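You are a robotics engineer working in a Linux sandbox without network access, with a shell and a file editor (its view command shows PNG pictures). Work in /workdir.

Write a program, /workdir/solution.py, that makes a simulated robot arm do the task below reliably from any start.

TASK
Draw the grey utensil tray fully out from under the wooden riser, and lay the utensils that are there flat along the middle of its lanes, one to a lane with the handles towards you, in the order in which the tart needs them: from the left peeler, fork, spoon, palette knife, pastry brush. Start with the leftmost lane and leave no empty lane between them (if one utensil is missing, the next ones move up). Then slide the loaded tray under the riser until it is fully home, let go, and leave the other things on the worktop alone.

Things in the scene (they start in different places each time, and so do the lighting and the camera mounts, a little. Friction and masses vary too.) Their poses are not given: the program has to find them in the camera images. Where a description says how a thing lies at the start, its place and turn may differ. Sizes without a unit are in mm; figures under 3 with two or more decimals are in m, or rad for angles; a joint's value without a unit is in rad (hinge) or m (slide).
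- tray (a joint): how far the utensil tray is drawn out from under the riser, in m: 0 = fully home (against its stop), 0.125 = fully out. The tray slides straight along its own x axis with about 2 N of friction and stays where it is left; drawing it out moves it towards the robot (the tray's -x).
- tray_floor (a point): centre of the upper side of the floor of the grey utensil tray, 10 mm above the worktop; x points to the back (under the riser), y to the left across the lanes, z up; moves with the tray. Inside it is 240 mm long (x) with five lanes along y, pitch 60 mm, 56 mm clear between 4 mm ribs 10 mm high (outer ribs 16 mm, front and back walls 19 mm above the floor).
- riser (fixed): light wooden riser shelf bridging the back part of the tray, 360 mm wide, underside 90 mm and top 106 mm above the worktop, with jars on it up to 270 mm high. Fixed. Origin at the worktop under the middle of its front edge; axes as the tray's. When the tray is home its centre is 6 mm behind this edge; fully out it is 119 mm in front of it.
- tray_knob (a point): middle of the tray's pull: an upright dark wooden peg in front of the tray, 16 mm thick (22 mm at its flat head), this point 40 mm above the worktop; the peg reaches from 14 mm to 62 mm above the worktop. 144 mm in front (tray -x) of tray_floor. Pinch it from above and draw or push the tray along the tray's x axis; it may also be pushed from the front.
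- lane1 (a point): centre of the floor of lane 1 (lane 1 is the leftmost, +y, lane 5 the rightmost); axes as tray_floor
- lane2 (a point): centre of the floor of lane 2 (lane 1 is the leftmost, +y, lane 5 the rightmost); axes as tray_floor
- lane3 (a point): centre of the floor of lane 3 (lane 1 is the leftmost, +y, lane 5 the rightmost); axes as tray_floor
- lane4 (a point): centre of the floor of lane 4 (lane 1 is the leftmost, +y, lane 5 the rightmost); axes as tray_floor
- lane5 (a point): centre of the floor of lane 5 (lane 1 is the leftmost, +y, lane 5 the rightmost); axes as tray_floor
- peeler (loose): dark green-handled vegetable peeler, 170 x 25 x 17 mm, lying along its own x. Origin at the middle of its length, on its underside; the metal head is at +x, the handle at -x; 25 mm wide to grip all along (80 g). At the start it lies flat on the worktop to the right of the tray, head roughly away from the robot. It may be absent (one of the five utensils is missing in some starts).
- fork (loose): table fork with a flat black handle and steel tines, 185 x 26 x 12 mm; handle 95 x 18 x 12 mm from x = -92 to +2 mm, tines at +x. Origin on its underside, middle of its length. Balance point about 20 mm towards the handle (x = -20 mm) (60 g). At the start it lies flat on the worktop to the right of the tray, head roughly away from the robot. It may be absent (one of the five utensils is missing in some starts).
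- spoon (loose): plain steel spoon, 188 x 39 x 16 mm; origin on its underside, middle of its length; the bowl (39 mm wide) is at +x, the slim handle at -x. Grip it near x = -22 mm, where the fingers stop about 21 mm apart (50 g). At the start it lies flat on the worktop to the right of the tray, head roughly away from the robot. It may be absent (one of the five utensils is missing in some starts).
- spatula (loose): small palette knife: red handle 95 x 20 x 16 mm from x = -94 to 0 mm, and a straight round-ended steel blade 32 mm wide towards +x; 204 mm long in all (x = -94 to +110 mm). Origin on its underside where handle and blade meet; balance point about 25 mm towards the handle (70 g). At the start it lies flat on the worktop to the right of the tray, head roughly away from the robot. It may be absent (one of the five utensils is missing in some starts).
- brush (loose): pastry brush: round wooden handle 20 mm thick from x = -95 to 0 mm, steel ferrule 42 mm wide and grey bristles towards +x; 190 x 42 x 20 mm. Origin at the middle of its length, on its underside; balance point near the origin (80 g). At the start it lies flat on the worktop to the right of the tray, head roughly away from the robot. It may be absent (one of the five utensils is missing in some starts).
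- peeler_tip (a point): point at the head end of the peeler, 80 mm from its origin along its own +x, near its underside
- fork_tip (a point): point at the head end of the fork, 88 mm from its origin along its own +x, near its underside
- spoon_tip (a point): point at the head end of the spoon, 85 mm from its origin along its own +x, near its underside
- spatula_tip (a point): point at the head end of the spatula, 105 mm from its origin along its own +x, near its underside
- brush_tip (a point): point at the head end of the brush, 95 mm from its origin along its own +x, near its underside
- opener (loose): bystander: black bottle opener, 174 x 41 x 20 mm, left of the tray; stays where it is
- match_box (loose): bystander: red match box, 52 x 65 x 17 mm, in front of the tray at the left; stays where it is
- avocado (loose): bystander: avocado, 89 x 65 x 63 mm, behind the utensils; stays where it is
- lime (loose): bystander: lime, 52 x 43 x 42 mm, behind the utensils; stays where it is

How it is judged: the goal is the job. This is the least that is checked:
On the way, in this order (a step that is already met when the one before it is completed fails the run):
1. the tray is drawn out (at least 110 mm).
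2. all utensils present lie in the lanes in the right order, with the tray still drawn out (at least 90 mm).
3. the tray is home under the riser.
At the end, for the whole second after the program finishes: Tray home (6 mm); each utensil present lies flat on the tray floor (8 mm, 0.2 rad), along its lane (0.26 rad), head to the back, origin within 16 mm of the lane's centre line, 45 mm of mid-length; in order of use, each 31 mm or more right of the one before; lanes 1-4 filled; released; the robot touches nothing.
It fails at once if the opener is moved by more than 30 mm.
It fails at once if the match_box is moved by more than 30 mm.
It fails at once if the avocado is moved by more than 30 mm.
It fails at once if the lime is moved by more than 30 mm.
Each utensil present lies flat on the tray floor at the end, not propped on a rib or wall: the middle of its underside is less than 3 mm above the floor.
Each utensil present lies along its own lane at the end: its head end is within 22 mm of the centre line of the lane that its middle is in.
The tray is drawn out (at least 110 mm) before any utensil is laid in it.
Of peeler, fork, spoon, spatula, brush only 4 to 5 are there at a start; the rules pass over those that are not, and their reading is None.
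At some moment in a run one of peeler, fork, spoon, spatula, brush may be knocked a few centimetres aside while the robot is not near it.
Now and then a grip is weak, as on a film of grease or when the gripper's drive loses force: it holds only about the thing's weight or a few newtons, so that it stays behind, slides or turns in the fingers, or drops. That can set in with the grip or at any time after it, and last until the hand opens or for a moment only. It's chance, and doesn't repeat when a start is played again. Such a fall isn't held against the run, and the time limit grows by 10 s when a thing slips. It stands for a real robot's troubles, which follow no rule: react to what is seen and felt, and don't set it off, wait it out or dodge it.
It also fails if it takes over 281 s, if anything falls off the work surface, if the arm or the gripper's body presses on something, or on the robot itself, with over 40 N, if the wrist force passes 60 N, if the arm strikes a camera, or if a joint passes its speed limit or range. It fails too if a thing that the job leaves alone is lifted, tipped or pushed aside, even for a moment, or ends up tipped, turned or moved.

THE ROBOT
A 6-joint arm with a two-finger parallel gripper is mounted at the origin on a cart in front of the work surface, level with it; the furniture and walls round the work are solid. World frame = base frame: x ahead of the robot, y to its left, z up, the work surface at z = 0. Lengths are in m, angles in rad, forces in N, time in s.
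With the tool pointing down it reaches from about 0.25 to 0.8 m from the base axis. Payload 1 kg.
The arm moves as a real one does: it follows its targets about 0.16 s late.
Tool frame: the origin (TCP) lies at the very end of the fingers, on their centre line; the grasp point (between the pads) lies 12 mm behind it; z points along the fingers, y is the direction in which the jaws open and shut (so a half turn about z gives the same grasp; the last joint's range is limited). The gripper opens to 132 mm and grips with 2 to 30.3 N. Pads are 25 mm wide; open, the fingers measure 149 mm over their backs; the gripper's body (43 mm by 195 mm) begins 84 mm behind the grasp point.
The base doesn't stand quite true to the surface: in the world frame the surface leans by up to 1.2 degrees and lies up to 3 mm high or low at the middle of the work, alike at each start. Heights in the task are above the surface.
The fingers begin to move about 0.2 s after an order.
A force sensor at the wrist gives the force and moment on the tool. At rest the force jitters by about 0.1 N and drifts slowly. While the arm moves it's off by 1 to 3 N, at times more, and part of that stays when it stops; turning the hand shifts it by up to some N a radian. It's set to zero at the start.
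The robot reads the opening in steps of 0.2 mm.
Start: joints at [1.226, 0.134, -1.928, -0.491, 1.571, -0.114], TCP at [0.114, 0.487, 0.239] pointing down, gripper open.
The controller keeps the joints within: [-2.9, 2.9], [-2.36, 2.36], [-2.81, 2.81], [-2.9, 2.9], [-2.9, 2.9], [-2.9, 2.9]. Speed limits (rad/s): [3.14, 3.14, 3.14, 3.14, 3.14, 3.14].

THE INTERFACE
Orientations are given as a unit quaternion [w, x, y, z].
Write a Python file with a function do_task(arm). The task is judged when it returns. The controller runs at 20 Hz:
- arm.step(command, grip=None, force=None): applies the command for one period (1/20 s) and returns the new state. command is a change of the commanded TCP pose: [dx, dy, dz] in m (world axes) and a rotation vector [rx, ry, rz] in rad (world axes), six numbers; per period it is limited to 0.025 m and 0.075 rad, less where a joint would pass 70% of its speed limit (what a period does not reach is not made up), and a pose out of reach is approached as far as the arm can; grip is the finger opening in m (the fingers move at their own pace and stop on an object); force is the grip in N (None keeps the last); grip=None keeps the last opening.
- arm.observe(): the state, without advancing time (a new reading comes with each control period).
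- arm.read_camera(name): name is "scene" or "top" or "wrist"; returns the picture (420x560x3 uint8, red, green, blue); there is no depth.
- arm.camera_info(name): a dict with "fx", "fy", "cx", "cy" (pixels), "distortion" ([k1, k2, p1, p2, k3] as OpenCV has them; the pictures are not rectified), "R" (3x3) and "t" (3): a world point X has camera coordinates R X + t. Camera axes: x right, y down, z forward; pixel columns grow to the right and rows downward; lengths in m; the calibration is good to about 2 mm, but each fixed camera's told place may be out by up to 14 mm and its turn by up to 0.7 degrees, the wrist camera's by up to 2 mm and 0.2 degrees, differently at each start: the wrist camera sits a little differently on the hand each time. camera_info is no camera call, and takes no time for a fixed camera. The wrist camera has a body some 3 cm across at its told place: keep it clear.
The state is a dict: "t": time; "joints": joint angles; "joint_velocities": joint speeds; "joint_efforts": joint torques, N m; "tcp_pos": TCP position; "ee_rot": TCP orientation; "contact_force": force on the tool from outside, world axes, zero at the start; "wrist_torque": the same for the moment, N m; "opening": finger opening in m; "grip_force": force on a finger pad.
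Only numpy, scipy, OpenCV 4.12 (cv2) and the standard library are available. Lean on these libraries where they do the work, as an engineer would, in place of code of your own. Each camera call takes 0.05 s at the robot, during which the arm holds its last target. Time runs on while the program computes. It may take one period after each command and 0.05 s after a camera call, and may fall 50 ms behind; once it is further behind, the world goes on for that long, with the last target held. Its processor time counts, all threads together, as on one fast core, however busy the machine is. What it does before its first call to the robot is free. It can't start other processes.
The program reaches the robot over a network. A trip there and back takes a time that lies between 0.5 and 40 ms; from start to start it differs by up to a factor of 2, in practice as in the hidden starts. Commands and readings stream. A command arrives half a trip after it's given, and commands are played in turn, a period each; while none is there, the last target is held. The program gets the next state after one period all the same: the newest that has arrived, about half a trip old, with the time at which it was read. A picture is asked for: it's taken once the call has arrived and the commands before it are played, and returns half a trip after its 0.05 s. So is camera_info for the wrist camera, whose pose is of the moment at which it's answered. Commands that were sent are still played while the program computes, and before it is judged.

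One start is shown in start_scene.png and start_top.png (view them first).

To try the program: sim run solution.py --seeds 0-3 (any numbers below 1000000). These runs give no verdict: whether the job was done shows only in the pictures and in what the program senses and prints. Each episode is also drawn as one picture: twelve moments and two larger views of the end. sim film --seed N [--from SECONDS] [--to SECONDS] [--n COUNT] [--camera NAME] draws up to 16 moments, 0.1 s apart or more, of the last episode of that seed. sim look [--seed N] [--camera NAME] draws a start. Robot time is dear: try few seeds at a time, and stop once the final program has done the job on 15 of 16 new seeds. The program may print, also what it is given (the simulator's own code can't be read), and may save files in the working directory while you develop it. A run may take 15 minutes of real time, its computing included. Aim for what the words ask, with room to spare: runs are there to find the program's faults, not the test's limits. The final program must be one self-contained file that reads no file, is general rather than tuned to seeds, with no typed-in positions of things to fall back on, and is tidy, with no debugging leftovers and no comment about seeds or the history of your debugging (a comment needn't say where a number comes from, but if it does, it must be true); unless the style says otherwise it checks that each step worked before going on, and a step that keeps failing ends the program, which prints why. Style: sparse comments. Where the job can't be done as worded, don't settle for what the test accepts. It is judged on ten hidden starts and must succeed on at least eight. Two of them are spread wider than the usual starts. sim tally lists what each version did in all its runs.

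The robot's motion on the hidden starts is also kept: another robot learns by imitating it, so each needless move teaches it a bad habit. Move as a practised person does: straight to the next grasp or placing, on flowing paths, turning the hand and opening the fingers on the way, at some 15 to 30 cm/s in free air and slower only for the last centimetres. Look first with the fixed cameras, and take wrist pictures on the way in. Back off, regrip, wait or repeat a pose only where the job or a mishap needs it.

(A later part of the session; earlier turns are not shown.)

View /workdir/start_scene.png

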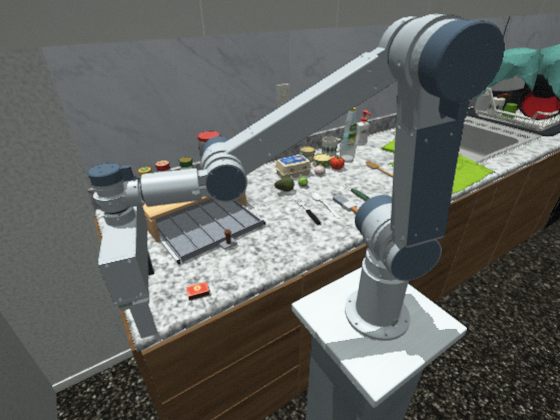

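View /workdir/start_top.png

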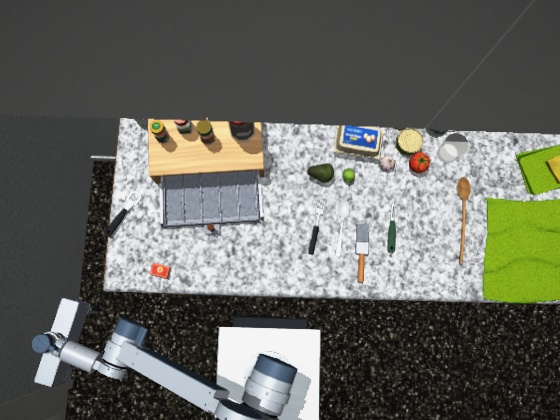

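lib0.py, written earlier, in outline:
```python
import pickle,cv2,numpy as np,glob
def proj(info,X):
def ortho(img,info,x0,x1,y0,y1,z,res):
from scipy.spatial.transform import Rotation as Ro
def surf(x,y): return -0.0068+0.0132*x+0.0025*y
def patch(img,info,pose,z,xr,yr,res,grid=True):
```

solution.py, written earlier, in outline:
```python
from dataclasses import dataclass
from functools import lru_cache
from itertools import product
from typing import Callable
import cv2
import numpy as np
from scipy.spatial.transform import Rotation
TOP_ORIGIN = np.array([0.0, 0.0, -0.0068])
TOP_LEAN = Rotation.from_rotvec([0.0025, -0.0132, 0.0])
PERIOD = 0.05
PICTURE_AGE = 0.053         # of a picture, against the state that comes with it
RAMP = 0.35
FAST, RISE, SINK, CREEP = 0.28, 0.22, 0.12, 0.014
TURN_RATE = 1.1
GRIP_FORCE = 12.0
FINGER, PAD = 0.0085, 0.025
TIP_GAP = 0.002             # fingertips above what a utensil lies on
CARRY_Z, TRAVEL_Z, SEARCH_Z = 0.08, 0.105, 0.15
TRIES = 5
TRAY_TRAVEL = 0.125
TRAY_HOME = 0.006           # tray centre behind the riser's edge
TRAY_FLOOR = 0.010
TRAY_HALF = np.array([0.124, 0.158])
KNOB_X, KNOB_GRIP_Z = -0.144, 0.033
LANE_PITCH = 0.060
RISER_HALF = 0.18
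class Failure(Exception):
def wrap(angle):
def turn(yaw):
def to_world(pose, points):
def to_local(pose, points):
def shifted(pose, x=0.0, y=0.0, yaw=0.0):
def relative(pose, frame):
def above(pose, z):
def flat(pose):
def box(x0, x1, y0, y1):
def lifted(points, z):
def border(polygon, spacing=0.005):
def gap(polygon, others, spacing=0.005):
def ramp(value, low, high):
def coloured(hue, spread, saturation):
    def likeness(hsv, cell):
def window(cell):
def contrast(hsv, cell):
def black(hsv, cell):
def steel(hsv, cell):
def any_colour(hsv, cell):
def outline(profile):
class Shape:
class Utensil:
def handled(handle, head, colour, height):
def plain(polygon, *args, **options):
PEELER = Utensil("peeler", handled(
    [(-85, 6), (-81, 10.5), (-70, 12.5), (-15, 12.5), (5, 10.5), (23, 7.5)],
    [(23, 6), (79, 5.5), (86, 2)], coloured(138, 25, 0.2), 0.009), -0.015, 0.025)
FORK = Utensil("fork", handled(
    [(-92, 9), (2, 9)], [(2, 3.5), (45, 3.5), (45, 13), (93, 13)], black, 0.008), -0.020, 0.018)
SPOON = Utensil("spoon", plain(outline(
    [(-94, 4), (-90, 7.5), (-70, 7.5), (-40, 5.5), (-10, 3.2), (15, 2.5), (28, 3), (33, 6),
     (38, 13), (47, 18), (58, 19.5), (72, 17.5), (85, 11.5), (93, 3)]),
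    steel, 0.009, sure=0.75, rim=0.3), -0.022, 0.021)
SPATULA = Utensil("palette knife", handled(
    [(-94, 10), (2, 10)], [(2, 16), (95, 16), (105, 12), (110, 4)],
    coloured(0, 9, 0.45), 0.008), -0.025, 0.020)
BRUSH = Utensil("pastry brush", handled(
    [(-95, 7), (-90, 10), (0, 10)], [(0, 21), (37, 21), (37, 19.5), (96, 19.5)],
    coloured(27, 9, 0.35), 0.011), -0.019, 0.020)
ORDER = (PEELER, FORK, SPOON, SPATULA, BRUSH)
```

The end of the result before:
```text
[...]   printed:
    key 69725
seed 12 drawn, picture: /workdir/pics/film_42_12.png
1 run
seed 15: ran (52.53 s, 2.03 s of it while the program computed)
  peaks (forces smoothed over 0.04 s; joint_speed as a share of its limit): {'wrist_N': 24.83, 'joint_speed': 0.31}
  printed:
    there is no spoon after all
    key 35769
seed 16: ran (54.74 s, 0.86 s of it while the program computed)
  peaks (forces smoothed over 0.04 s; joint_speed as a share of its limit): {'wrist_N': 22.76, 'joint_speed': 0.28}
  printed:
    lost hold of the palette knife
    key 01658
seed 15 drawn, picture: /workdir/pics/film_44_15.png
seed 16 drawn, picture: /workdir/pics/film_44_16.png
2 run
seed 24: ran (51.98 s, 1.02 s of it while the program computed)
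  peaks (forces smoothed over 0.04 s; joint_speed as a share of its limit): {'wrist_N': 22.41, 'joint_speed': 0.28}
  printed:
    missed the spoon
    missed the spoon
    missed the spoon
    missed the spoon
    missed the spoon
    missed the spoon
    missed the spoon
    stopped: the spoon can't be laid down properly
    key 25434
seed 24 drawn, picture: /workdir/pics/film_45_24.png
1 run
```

```bash
cd /workdir; python3 an.py 24 e | grep -A12 -m1 "sight spoon";  python3 an.py 24 f | grep spoon; python3 an.py 24 p 15 40; cp a.png b.png; python3 an.py 12 ep; for s in 12 16; do python3 an.py $s f | grep spoon;  python3 an.py $s e | grep -A7 "sight spoon"; done; python3 an.py 16 e | grep -A18 -m1 "sight pal"
```

View /workdir/b.png

View /workdir/a.png

```text
21.98-24.06 sight spoon -> True
24.06-24.98 lower 7.0 -> False
24.06-25.38 pick spoon False -> None
24.98-25.38 close -> 0.027233
25.38-25.66 let_go 0.033233 spoon -> None
25.66-26.36 sight spoon -> True
26.36-29.13 lower 4.0 -> False
26.36-29.53 pick spoon True -> None
29.13-29.53 close -> 0.027233
29.53-29.82 let_go 0.033233 spoon -> None
29.82-30.52 sight spoon -> True
30.52-33.29 lower 4.0 -> False
30.52-33.69 pick spoon True -> None
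12 24.06 wr spoon 0.003 0.96 [ 0.5029 -0.1612 -0.2134] [-4.2 -7.2 -9.3] 2ms
12 24.06 wr spoon 0.002 1.14 [ 0.5041 -0.1613 -0.2135] [ 1.1  0.2 -0.2] 7ms
12 24.06 wr spoon 0.001 1.27 [ 0.5038 -0.1611 -0.212 ] [-0.3  0.1  1.5] 8ms
14 26.36 wr spoon 0.003 1.01 [ 0.5038 -0.1613 -0.2174] [ 0.  -0.2 -5.4] 4ms
14 26.36 wr spoon 0.002 1.11 [ 0.5038 -0.1614 -0.2115] [-0.  -0.2  5.9] 3ms
14 26.36 wr spoon 0.001 1.23 [ 0.5045 -0.1615 -0.212 ] [ 0.8  0.1 -0.4] 11ms
16 30.52 wr spoon 0.003 1.03 [ 0.5037 -0.1613 -0.2171] [-0.9 -0.  -5.1] 5ms
16 30.52 wr spoon 0.002 1.13 [ 0.5041 -0.1615 -0.2113] [ 0.5 -0.1  5.7] 4ms
16 30.52 wr spoon 0.001 1.26 [ 0.5044 -0.1615 -0.2117] [ 0.3  0.1 -0.3] 7ms
18 34.67 wr spoon 0.003 1.02 [ 0.5038 -0.1614 -0.2162] [-0.6  0.  -4.5] 2ms
18 34.67 wr spoon 0.002 1.14 [ 0.504  -0.1616 -0.2116] [ 0.2 -0.1  4.6] 7ms
18 34.67 wr spoon 0.001 1.26 [ 0.5045 -0.1615 -0.2112] [0.4 0.2 0.4] 8ms
20 38.83 wr spoon 0.003 1.02 [ 0.5037 -0.1614 -0.2173] [-0.8 -0.1 -6.1] 2ms
20 38.83 wr spoon 0.002 1.13 [ 0.5044 -0.1617 -0.2108] [ 0.8 -0.1  6.5] 7ms
20 38.83 wr spoon 0.001 1.27 [ 0.5044 -0.1616 -0.2118] [-0.   0.1 -1. ] 7ms
22 42.98 wr spoon 0.003 1.01 [ 0.5038 -0.1614 -0.2167] [-0.7  0.1 -4.9] 5ms
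22 42.98 wr spoon 0.002 1.13 [ 0.504  -0.1616 -0.2108] [ 0.3 -0.2  5.8] 4ms
22 42.98 wr spoon 0.001 1.25 [ 0.5045 -0.1616 -0.2118] [ 0.5  0.1 -0.9] 7ms
24 47.14 wr spoon 0.003 1.03 [ 0.5038 -0.1615 -0.2173] [-0.7 -0.  -5.5] 5ms
24 47.14 wr spoon 0.002 1.14 [ 0.5042 -0.1617 -0.2116] [ 0.4 -0.1  5.7] 4ms
24 47.14 wr spoon 0.001 1.26 [ 0.5043 -0.1616 -0.2122] [ 0.1  0.1 -0.6] 11ms
0.00-0.00 survey -> None
0.00-3.42 sight peeler -> True
3.42-4.54 lower 7.0 -> False
3.42-4.94 pick peeler False -> -0.015
4.54-4.94 close -> 0.025064
4.94-4.94 free_spot peeler -> [ 0.42   -0.28    0.0483]
4.94-7.35 carry peeler -0.015 [ 0.42   -0.28    0.0483] False -> True
6.40-7.35 lower 7.0 -> False
7.35-7.64 let_go 0.036064 peeler -> None
8.14-9.62 sight palette knife -> True
9.62-10.55 lower 7.0 -> False
9.62-10.95 pick palette knife False -> -0.025
10.55-10.95 close -> 0.020003
10.95-10.95 free_spot palette knife -> [ 0.42   -0.535   0.0483]
10.95-14.62 carry palette knife -0.025 [ 0.42   -0.535   0.0483] False -> True
13.67-14.62 lower 7.0 -> False
14.62-14.91 let_go 0.031003 palette knife -> None
15.41-21.58 slide_tray 0.125 -> True
18.08-19.12 lower 7.0 -> False
19.12-19.57 close -> 0.020485
19.57-20.87 run_to_stop 0.125 [-0.57   0.167  0.176] -> True
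20.87-21.13 let_go 0.042 -> None
21.58-23.26 sight peeler -> True
23.26-24.18 lower 7.0 -> False
23.26-24.58 pick peeler False -> -0.015
24.18-24.58 close -> 0.024823
24.58-27.92 carry peeler -0.015 [0.5667 0.1884 0.0386] False -> True
27.02-27.92 lower 7.0 -> False
27.92-28.21 let_go 0.035823 peeler -> None
28.66-31.03 sight fork -> True
31.03-31.97 lower 7.0 -> False
31.03-32.37 pick fork False -> -0.02
31.97-32.37 close -> 0.017834
32.37-35.64 carry fork -0.02 [0.569  0.1284 0.0386] False -> True
34.74-35.64 lower 7.0 -> False
35.64-35.92 let_go 0.028834 fork -> None
36.37-39.00 sight spoon -> True
39.00-39.92 lower 7.0 -> False
39.00-40.33 pick spoon False -> -0.022
39.92-40.33 close -> 0.026992000000000002
40.33-43.85 carry spoon -0.022 [0.5723 0.0685 0.0386] False -> True
42.95-43.85 lower 7.0 -> False
43.85-44.13 let_go 0.037992 spoon -> None
44.58-47.26 sight palette knife -> True
47.26-48.18 lower 7.0 -> False
47.26-48.58 pick palette knife False -> -0.025
48.18-48.58 close -> 0.020003
48.58-52.17 carry palette knife -0.025 [0.5662 0.0082 0.0386] False -> True
51.27-52.17 lower 7.0 -> False
52.17-52.44 let_go 0.031003 palette knife -> None
52.89-54.17 sight pastry brush -> True
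54.17-55.10 lower 7.0 -> False
54.17-55.50 pick pastry brush False -> -0.019
55.10-55.50 close -> 0.018798
55.50-57.73 carry pastry brush -0.019 [ 0.576  -0.0515  0.0386] False -> True
56.83-57.73 lower 7.0 -> False
57.73-58.02 let_go 0.030039 pastry brush -> None
58.48-63.13 slide_tray 0.0 -> True
59.55-60.53 lower 7.0 -> False
60.53-60.98 close -> 0.020726
60.98-62.38 run_to_stop 0.0 [-0.3983 -0.1026 -0.2336] -> True
62.38-62.68 let_go 0.042 -> None
20 39.00 wr spoon 0.003 0.78 [ 0.469  -0.463  -0.0413] [-0.3 -1.3 16.2] 2ms
20 39.00 wr spoon 0.002 1.07 [ 0.4687 -0.4631 -0.0419] [-0.2 -0.1 -0.5] 7ms
20 39.00 wr spoon 0.001 1.27 [ 0.4691 -0.4629 -0.0456] [ 0.3  0.2 -3.8] 8ms
21 42.67 wr spoon 0.003 1.21 [ 0.5554 -0.0192  0.0124] [ 0.5 -0.7 -8.1] 5ms
21 42.67 wr spoon 0.002 1.47 [ 0.5556 -0.0192  0.0149] [0.1 0.  2.5] 4ms
21 42.67 wr spoon 0.001 1.60 [ 0.5556 -0.0191  0.0153] [-0.   0.1  0.4] 7ms
23 44.58 wr spoon 0.003 1.41 [0.5719 0.0682 0.0329] [-0.4 -0.3 -5.7] 3ms
23 44.58 wr spoon 0.002 1.55 [0.5718 0.0681 0.0308] [-0.1 -0.1 -2.1] 7ms
23 44.58 wr spoon 0.001 1.64 [0.572  0.0683 0.0312] [0.2 0.2 0.5] 7ms
31 59.55 wr spoon 0.002 1.29 [0.5694 0.0663 0.0012] [ -2.7  -2.  -30. ] 4ms
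36.37-39.00 sight spoon -> True
39.00-39.92 lower 7.0 -> False
39.00-40.33 pick spoon False -> -0.022
39.92-40.33 close -> 0.026992000000000002
40.33-43.85 carry spoon -0.022 [0.5723 0.0685 0.0386] False -> True
42.95-43.85 lower 7.0 -> False
43.85-44.13 let_go 0.037992 spoon -> None
44.58-47.26 sight palette knife -> True
12 25.84 wr spoon 0.003 0.72 [ 0.3759 -0.1994  0.0415] [-13.6   0.9  -3.8] 2ms
12 25.84 wr spoon 0.002 0.88 [ 0.3761 -0.1993  0.0401] [ 0.1  0.1 -1.5] 7ms
12 25.84 wr spoon 0.001 0.90 [ 0.3755 -0.1985  0.0601] [-0.5  0.9 20. ] 7ms
13 29.12 wr spoon 0.003 1.28 [ 0.5226  0.0505 -0.0117] [16.9  0.1  6.4] 6ms
13 29.12 wr spoon 0.002 1.36 [ 0.5219  0.0505 -0.0148] [-0.7  0.1 -3.1] 4ms
13 29.12 wr spoon 0.001 1.50 [ 0.5217  0.0504 -0.0152] [-0.2 -0.2 -0.4] 7ms
15 31.02 wr spoon 0.003 1.32 [ 0.5451  0.1312 -0.0379] [ 0.2 -0.5 -2.6] 6ms
15 31.02 wr spoon 0.002 1.48 [ 0.5462  0.1311 -0.0406] [ 1.1 -0.  -2.7] 4ms
15 31.02 wr spoon 0.001 1.60 [ 0.546   0.1312 -0.0404] [-0.2  0.1  0.1] 11ms
24 49.34 wr spoon 0.002 1.23 [ 0.5441  0.1293 -0.0704] [ -1.9  -2.  -30. ] 0ms
23.86-25.84 sight spoon -> True
25.84-26.97 lower 7.0 -> False
25.84-27.37 pick spoon False -> -0.022
26.97-27.37 close -> 0.023859
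27.37-30.29 carry spoon -0.022 [ 0.545   0.1317 -0.0353] False -> True
29.39-30.29 lower 7.0 -> False
30.29-30.57 let_go 0.031966999999999995 spoon -> None
31.02-32.86 sight palette knife -> True
31.02-32.86 sight palette knife -> True
32.86-33.78 lower 7.0 -> False
32.86-34.18 pick palette knife False -> -0.025
33.78-34.18 close -> 0.020003
34.18-34.68 carry palette knife -0.025 [ 0.5344  0.072  -0.0353] False -> False
34.68-35.13 sight palette knife -> True
35.13-37.92 lower 4.0 -> False
35.13-38.32 pick palette knife True -> -0.025
37.92-38.32 close -> 0.020003
38.32-42.35 carry palette knife -0.025 [ 0.5344  0.072  -0.0353] True -> True
40.15-42.35 lower 7.0 -> False
42.35-42.62 let_go 0.031003 palette knife -> None
43.08-44.16 sight pastry brush -> True
44.16-45.09 lower 7.0 -> False
44.16-45.49 pick pastry brush False -> -0.019
45.09-45.49 close -> 0.018798
45.49-47.52 carry pastry brush -0.019 [ 0.5397  0.0118 -0.0353] False -> True
46.62-47.52 lower 7.0 -> False
47.52-47.82 let_go 0.029797999999999998 pastry brush -> None
```

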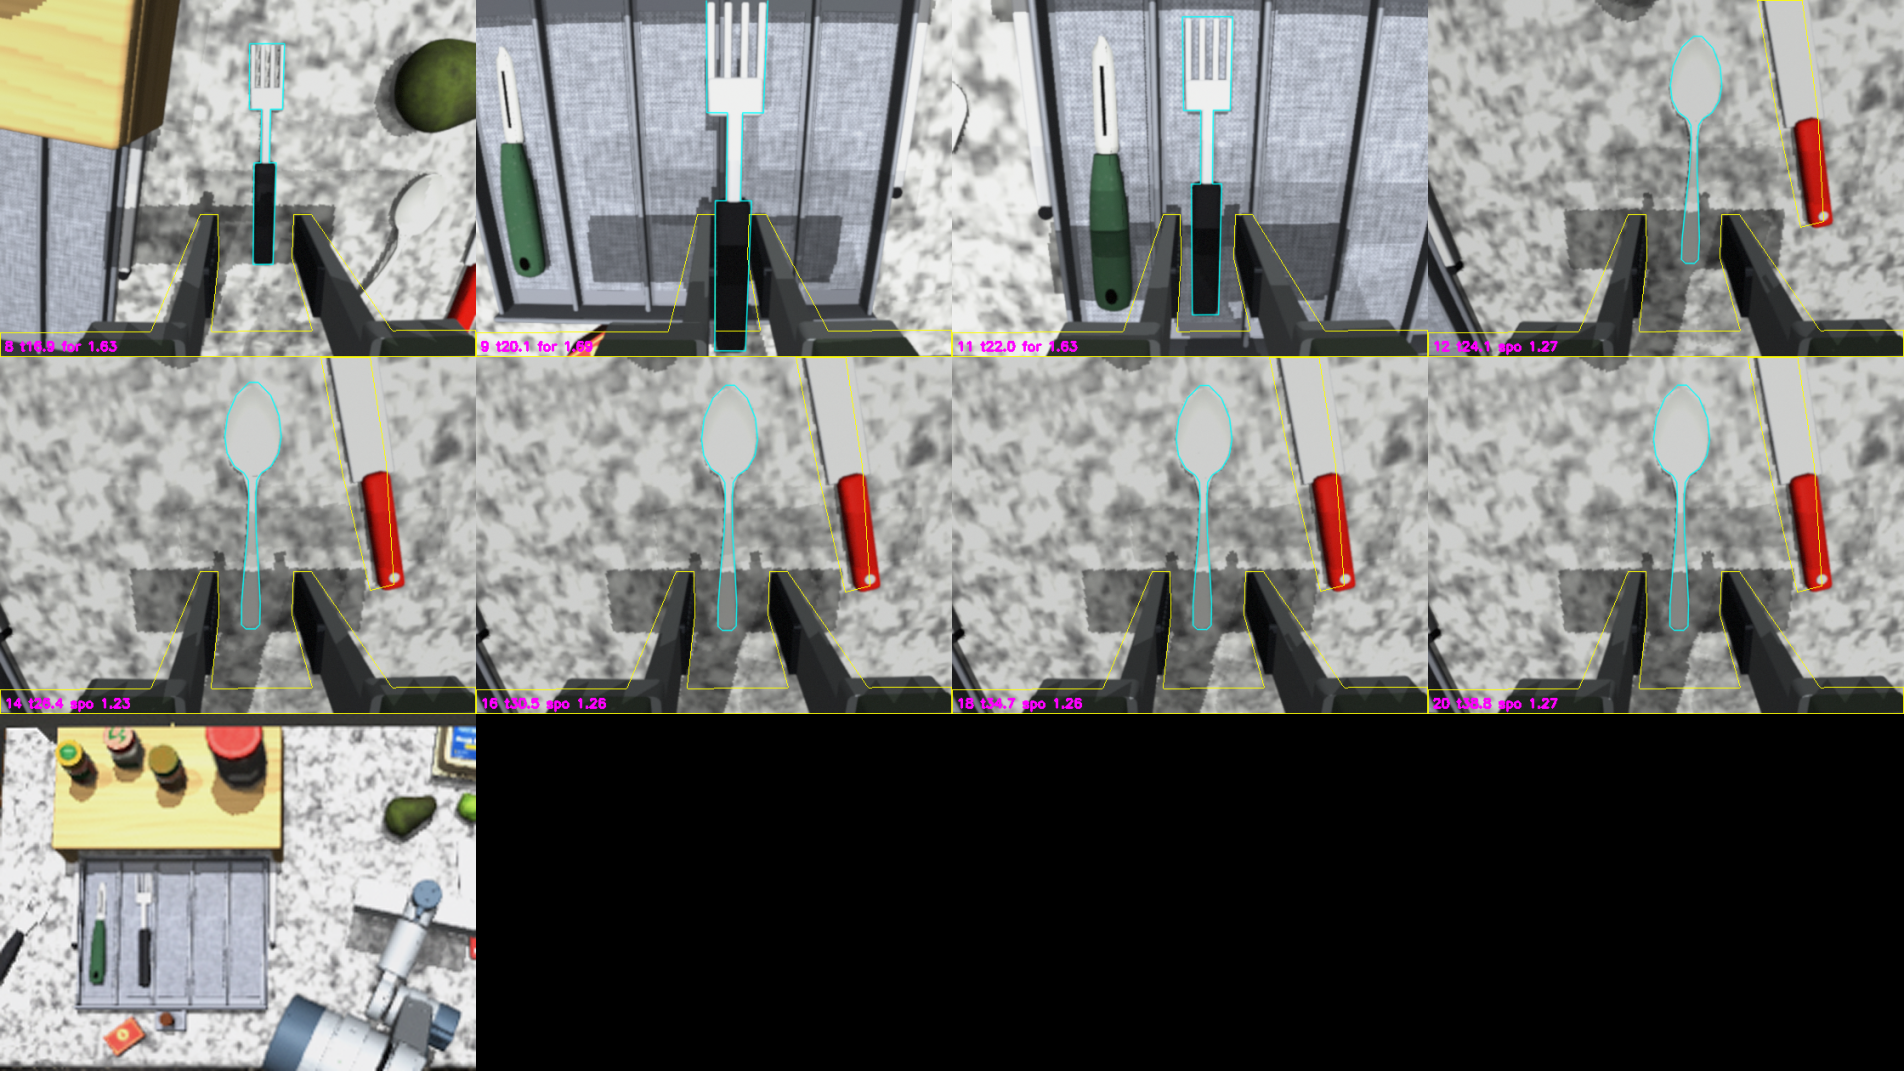

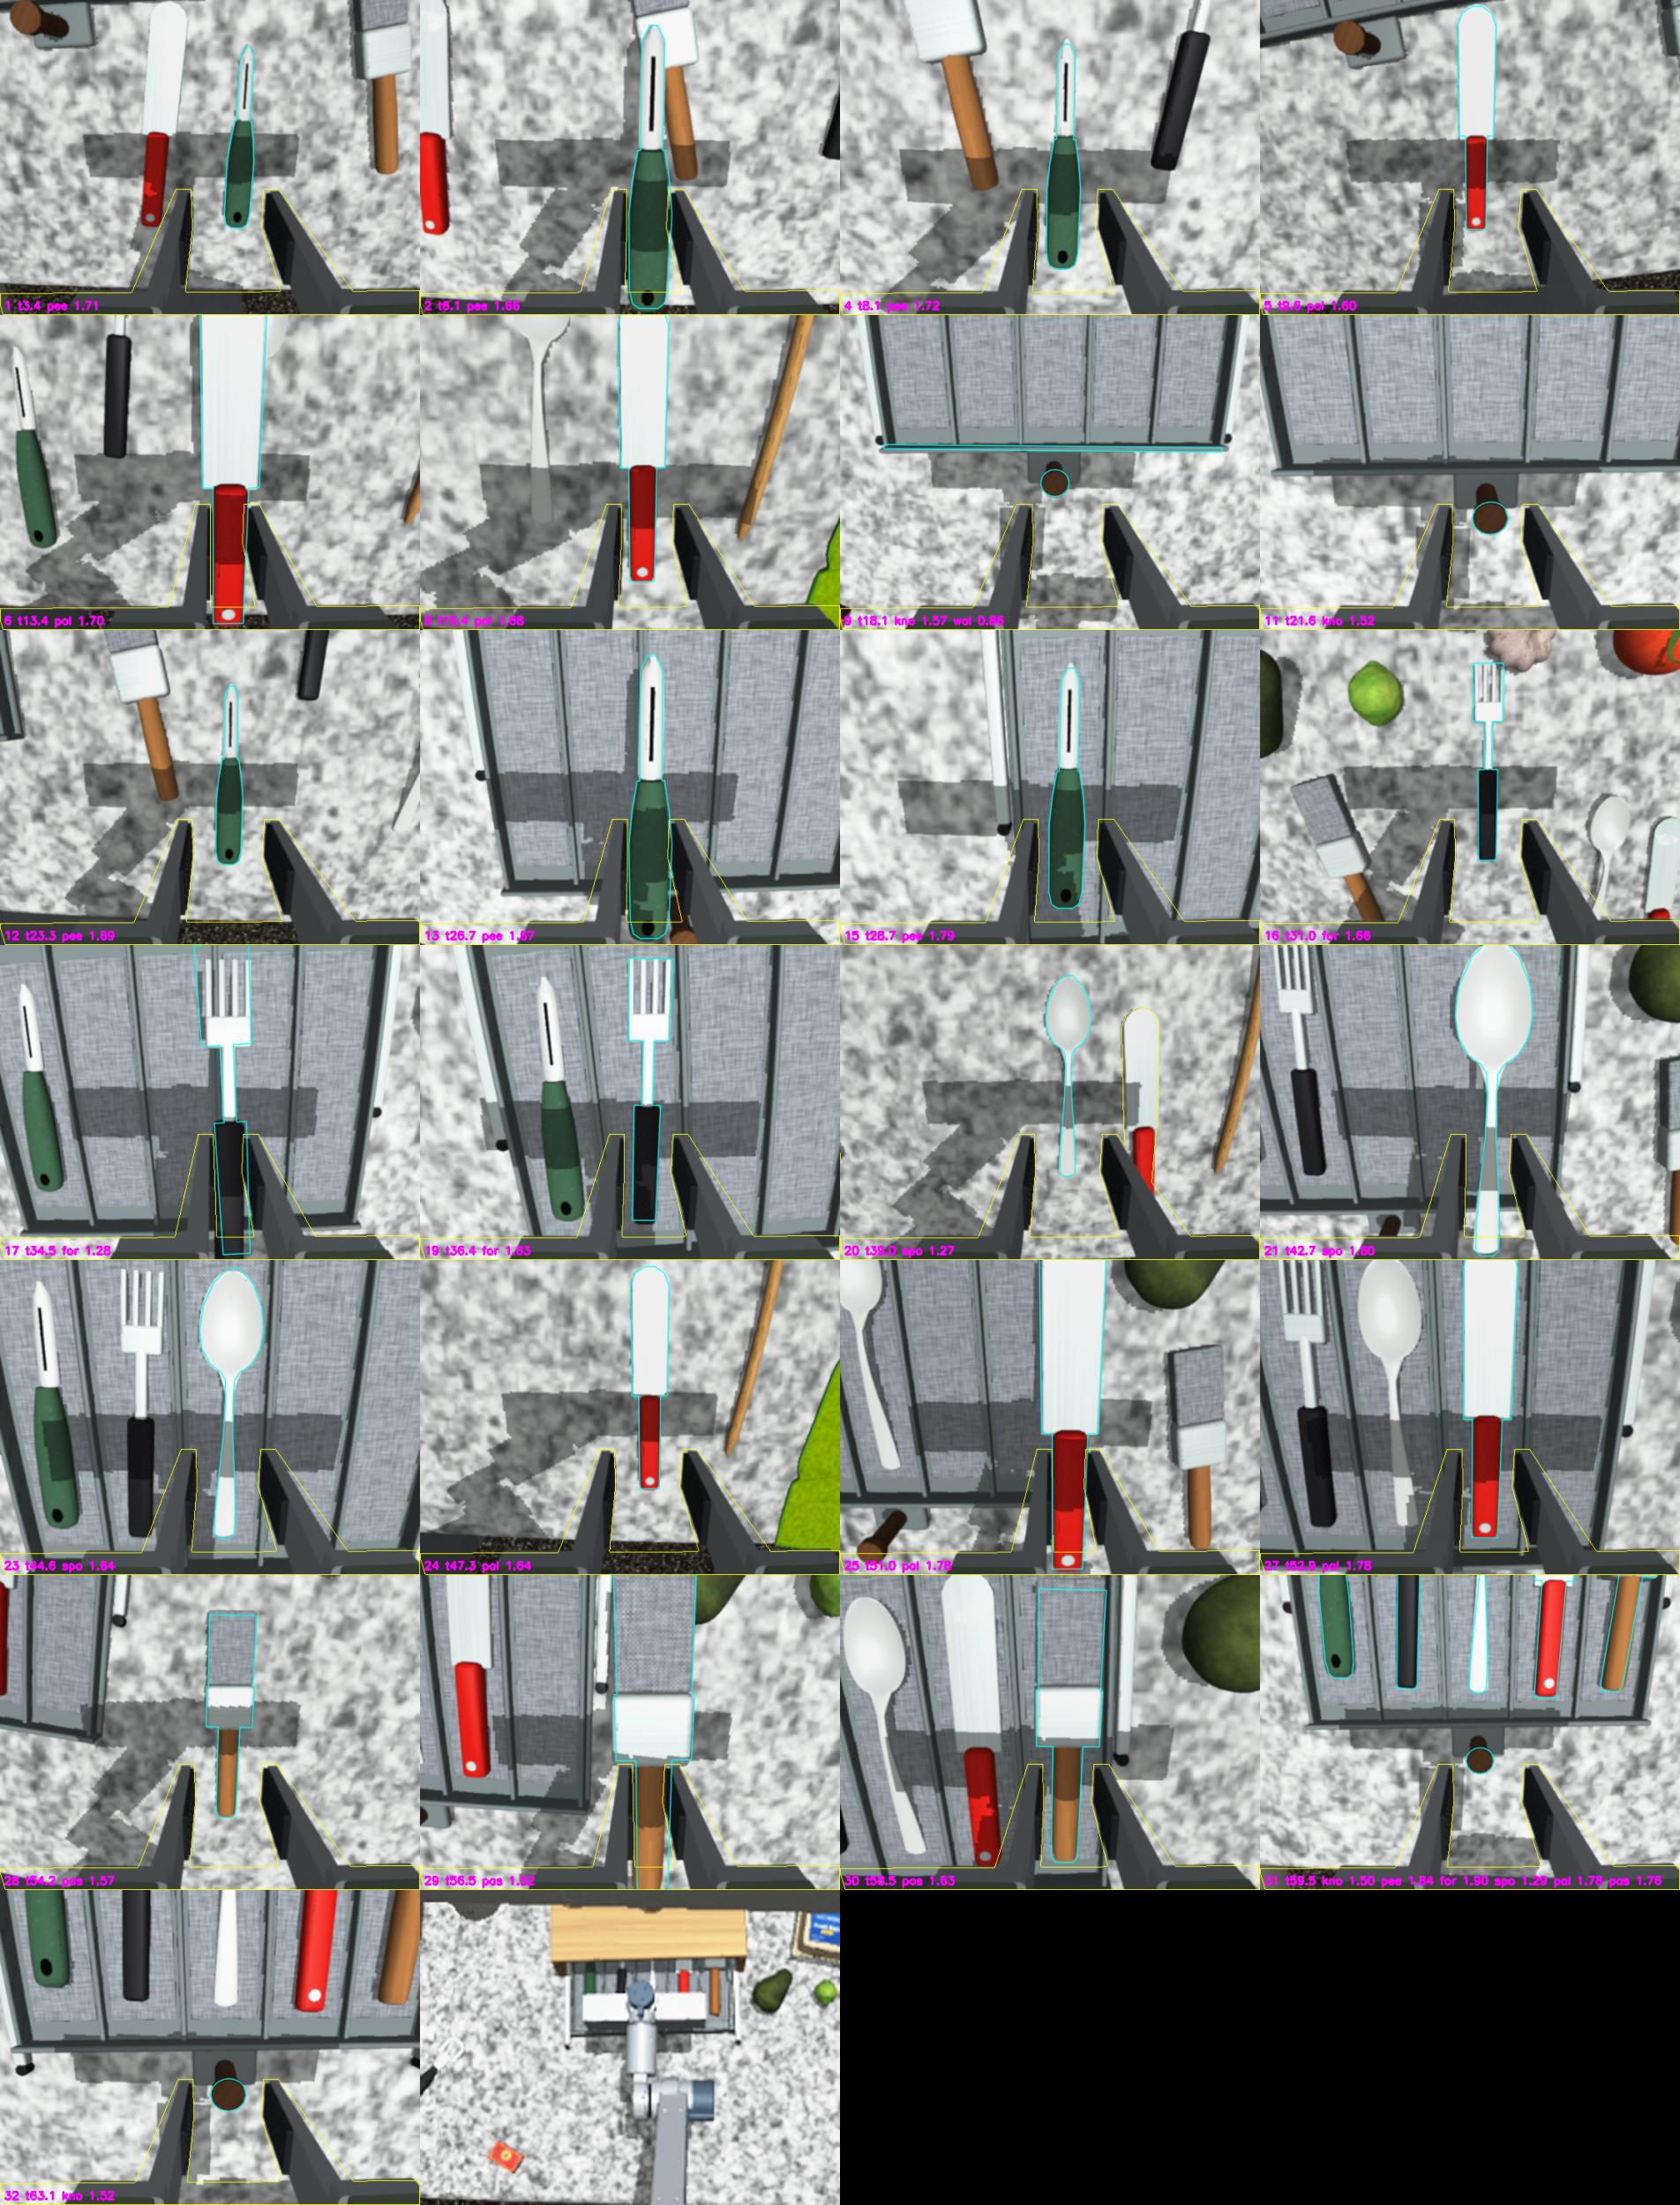

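```bash
cd /workdir; sim tally | tail -4; python3 an.py 16 p 25 36; python3 an.py 16 s 33.7 35.2
cat > ev3.py <<'E'
from solution import *
import pickle,glob,time
from lib0 import ortho
class A:
    def __init__(s,d): s.d=d
    def read_camera(s,n): return s.d[n][0]
    def camera_info(s,n): return s.d['top'][1]
    def observe(s): return dict(tcp_pos=np.array([.114,.487,.239]),ee_rot=np.array([0,.7838,.621,0]))
out=[]
for i,f in enumerate(sorted(glob.glob('t/s*.pkl'))):
    d=pickle.load(open(f,'rb'));j=Job(A(d));j.survey()
    o=ortho(*d['top'],.2,.7,-.1,.65,0.01,.0025)
    P=j.tray_sweep();cv2.polylines(o,[np.c_[(.65-P[:,1])/.0025,(.7-P[:,0])/.0025].astype(np.int32)],True,(0,0,255))
    cv2.putText(o,str(i),(5,20),0,.7,(255,0,0),2);out.append(o)
cv2.imwrite('b.png',np.vstack([np.hstack(out[i:i+6]) for i in range(0,30,6)])[...,::-1])
E
python3 ev3.py
```

View /workdir/a.png

View /workdir/b.png

```text
version 5, dev.py: 1 runs, on seeds 0; peak wrist force 25 N, highest fall 0 mm, largest shift of a thing to be left alone 0 mm
version 6, tim.py: 3 runs, on seeds 1-3; peak wrist force 1 N, highest fall 0 mm, largest shift of a thing to be left alone 0 mm
version 7, dev.py: 4 runs, on seeds 12,15-16,24; peak wrist force 25 N, highest fall 0 mm, largest shift of a thing to be left alone 0 mm
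The program as it stands hasn't run.
33.73 [ 546.5 -245.8    2.   203.5] [ 545.8 -245.4    6.2  203.2] [-0.8 -0.3 -0.6] [-0.003  0.034 -0.018] 38.1 0.038 0.0
33.78 [ 546.5 -245.8    2.   203.5] [ 545.6 -245.3    4.   203.2] [-0.6 -0.3 -0. ] [ 0.     0.041 -0.015] 38.1 0.038 0.0
33.83 [ 546.5 -245.8    2.   203.5] [ 545.6 -245.3    2.9  203.2] [-0.3  0.1 -0.1] [-0.01  0.04 -0.01] 38.1 0.0 0.0
33.88 [ 546.5 -245.8    2.   203.5] [ 545.7 -245.3    2.6  203.2] [-0.7  0.2 -0.1] [-0.002  0.037 -0.005] 38.1 0.0 0.0
33.93 [ 546.5 -245.8    2.   203.5] [ 545.9 -245.4    2.6  203.2] [-0.9  0.1  0.1] [-0.005  0.034 -0.009] 38.1 0.0 0.0
33.98 [ 546.5 -245.8    2.   203.5] [ 546.  -245.5    2.7  203.2] [-0.6  0.   0.1] [-0.003  0.029 -0.014] 38.1 0.0 0.0
34.03 [ 546.5 -245.8    2.   203.5] [ 546.  -245.5    2.7  203.2] [-0.7 -0.1 -0.1] [ 0.002  0.035 -0.014] 36.1 0.0 0.0
34.08 [ 546.5 -245.8    2.   203.5] [ 546.1 -245.5    2.7  203.2] [-0.6 -0.2  0.1] [-0.005  0.031 -0.017] 28.2 0.0 0.0
34.13 [ 546.5 -245.8    2.   203.5] [ 546.4 -245.6    2.8  203.3] [-1.1  0.1  0.6] [-0.028  0.112 -0.056] 20.0 0.0 11.9
34.18 [ 546.5 -245.8    2.   203.5] [ 546.5 -245.7    2.8  203.3] [-0.9  0.1  0.7] [ 0.02   0.112 -0.012] 20.0 0.0 12.0
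34.23 [ 546.5 -245.8    2.2  203.5] [ 546.5 -245.7    2.8  203.3] [-0.9  0.4  1. ] [ 0.045  0.122 -0.021] 20.0 0.0 12.0
34.28 [ 546.5 -245.8    3.9  203.5] [ 546.6 -245.7    2.8  203.3] [-0.7  0.1  0.4] [0.017 0.047 0.057] 20.0 0.0 12.0
34.33 [ 546.5 -245.8    8.   203.5] [ 546.6 -245.7    2.8  203.3] [-0.7  0.3  0.3] [ 0.029  0.055 -0.018] 20.0 0.0 3.4
34.38 [ 546.5 -245.8   14.9  203.5] [ 546.6 -245.8    2.8  203.3] [-0.7  0.3  0.3] [ 0.032  0.046 -0.013] 20.0 0.0 2.9
34.43 [ 546.5 -245.8   24.2  203.5] [ 546.3 -245.6    2.8  203.3] [-0.3 -0.  -0.6] [-0.012  0.01  -0.023] 20.0 0.0 2.8
34.48 [ 546.5 -245.8   35.   203.5] [ 545.7 -245.2    4.7  203.3] [-0.1 -0.6 -2. ] [-0.017  0.041 -0.005] 20.0 0.0 2.8
34.53 [ 546.5 -245.8   46.   203.5] [ 546.  -245.3   10.5  203.2] [-0.7  0.4 -2.3] [ 0.032  0.039 -0.009] 20.0 0.0 2.8
34.58 [ 546.5 -245.8   56.8  203.5] [ 547.  -245.8   19.4  203.3] [-0.6  1.1 -0.1] [ 0.008  0.03  -0.023] 12.5 0.0 0.0
34.63 [ 546.5 -245.6   66.3  203.2] [ 547.9 -246.2   29.9  203.3] [ 0.2  1.1 -1.8] [ 0.003  0.027 -0.009] 4.3 0.0 0.0
34.68 [ 546.  -244.3   73.5  201. ] [ 548.4 -246.4   40.9  203.3] [-0.4 -0.1  1.4] [-0.005  0.023 -0.011] 1.4 0.0 0.0
34.73 [ 546.1 -244.3   73.9  201. ] [ 548.6 -246.4   51.6  203.3] [ 0.4 -0.9  1. ] [-0.001  0.026 -0.009] 0.5 0.04 0.0
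34.78 [ 546.3 -244.5   76.4  201.2] [ 548.8 -246.4   61.5  203.3] [-0.7  1.4  0. ] [ 0.004  0.039 -0.011] 0.5 0.04 0.0
34.83 [ 546.7 -244.9   81.9  201.6] [ 549.  -246.5   69.2  203. ] [-1.2  1.2  2.1] [ 0.015  0.023 -0.023] 0.5 0.04 0.0
34.88 [ 547.2 -245.4   89.4  202.1] [ 548.7 -246.3   73.7  202.2] [-1.2  0.5  1.4] [ 0.005  0.029 -0.017] 0.5 0.04 0.0
34.93 [ 547.8 -245.9   96.9  202.7] [ 547.7 -245.7   76.5  201.9] [-0.5  0.3 -0. ] [ 0.001  0.015 -0.01 ] 2.2 0.04 0.0
34.98 [ 548.2 -246.2  102.3  203.1] [ 546.3 -244.8   79.5  201.8] [-0.3 -0.4 -1.1] [-0.005  0.015 -0.008] 10.4 0.04 0.0
35.03 [ 548.4 -246.4  104.6  203.3] [ 545.1 -244.1   83.8  201.8] [-0.8 -0.9 -0.7] [ 0.014  0.045 -0.019] 21.0 0.04 0.0
35.08 [ 548.4 -246.4  104.9  203.3] [ 545.3 -244.1   89.7  201.7] [-1.5 -1.4  0.1] [-0.006  0.043 -0.019] 32.1 0.04 0.0
35.13 [ 548.4 -246.4  104.2  203.3] [ 546.4 -244.7   95.9  201.8] [-0.2  0.5 -0.3] [-0.     0.035 -0.026] 37.1 0.04 0.0
```

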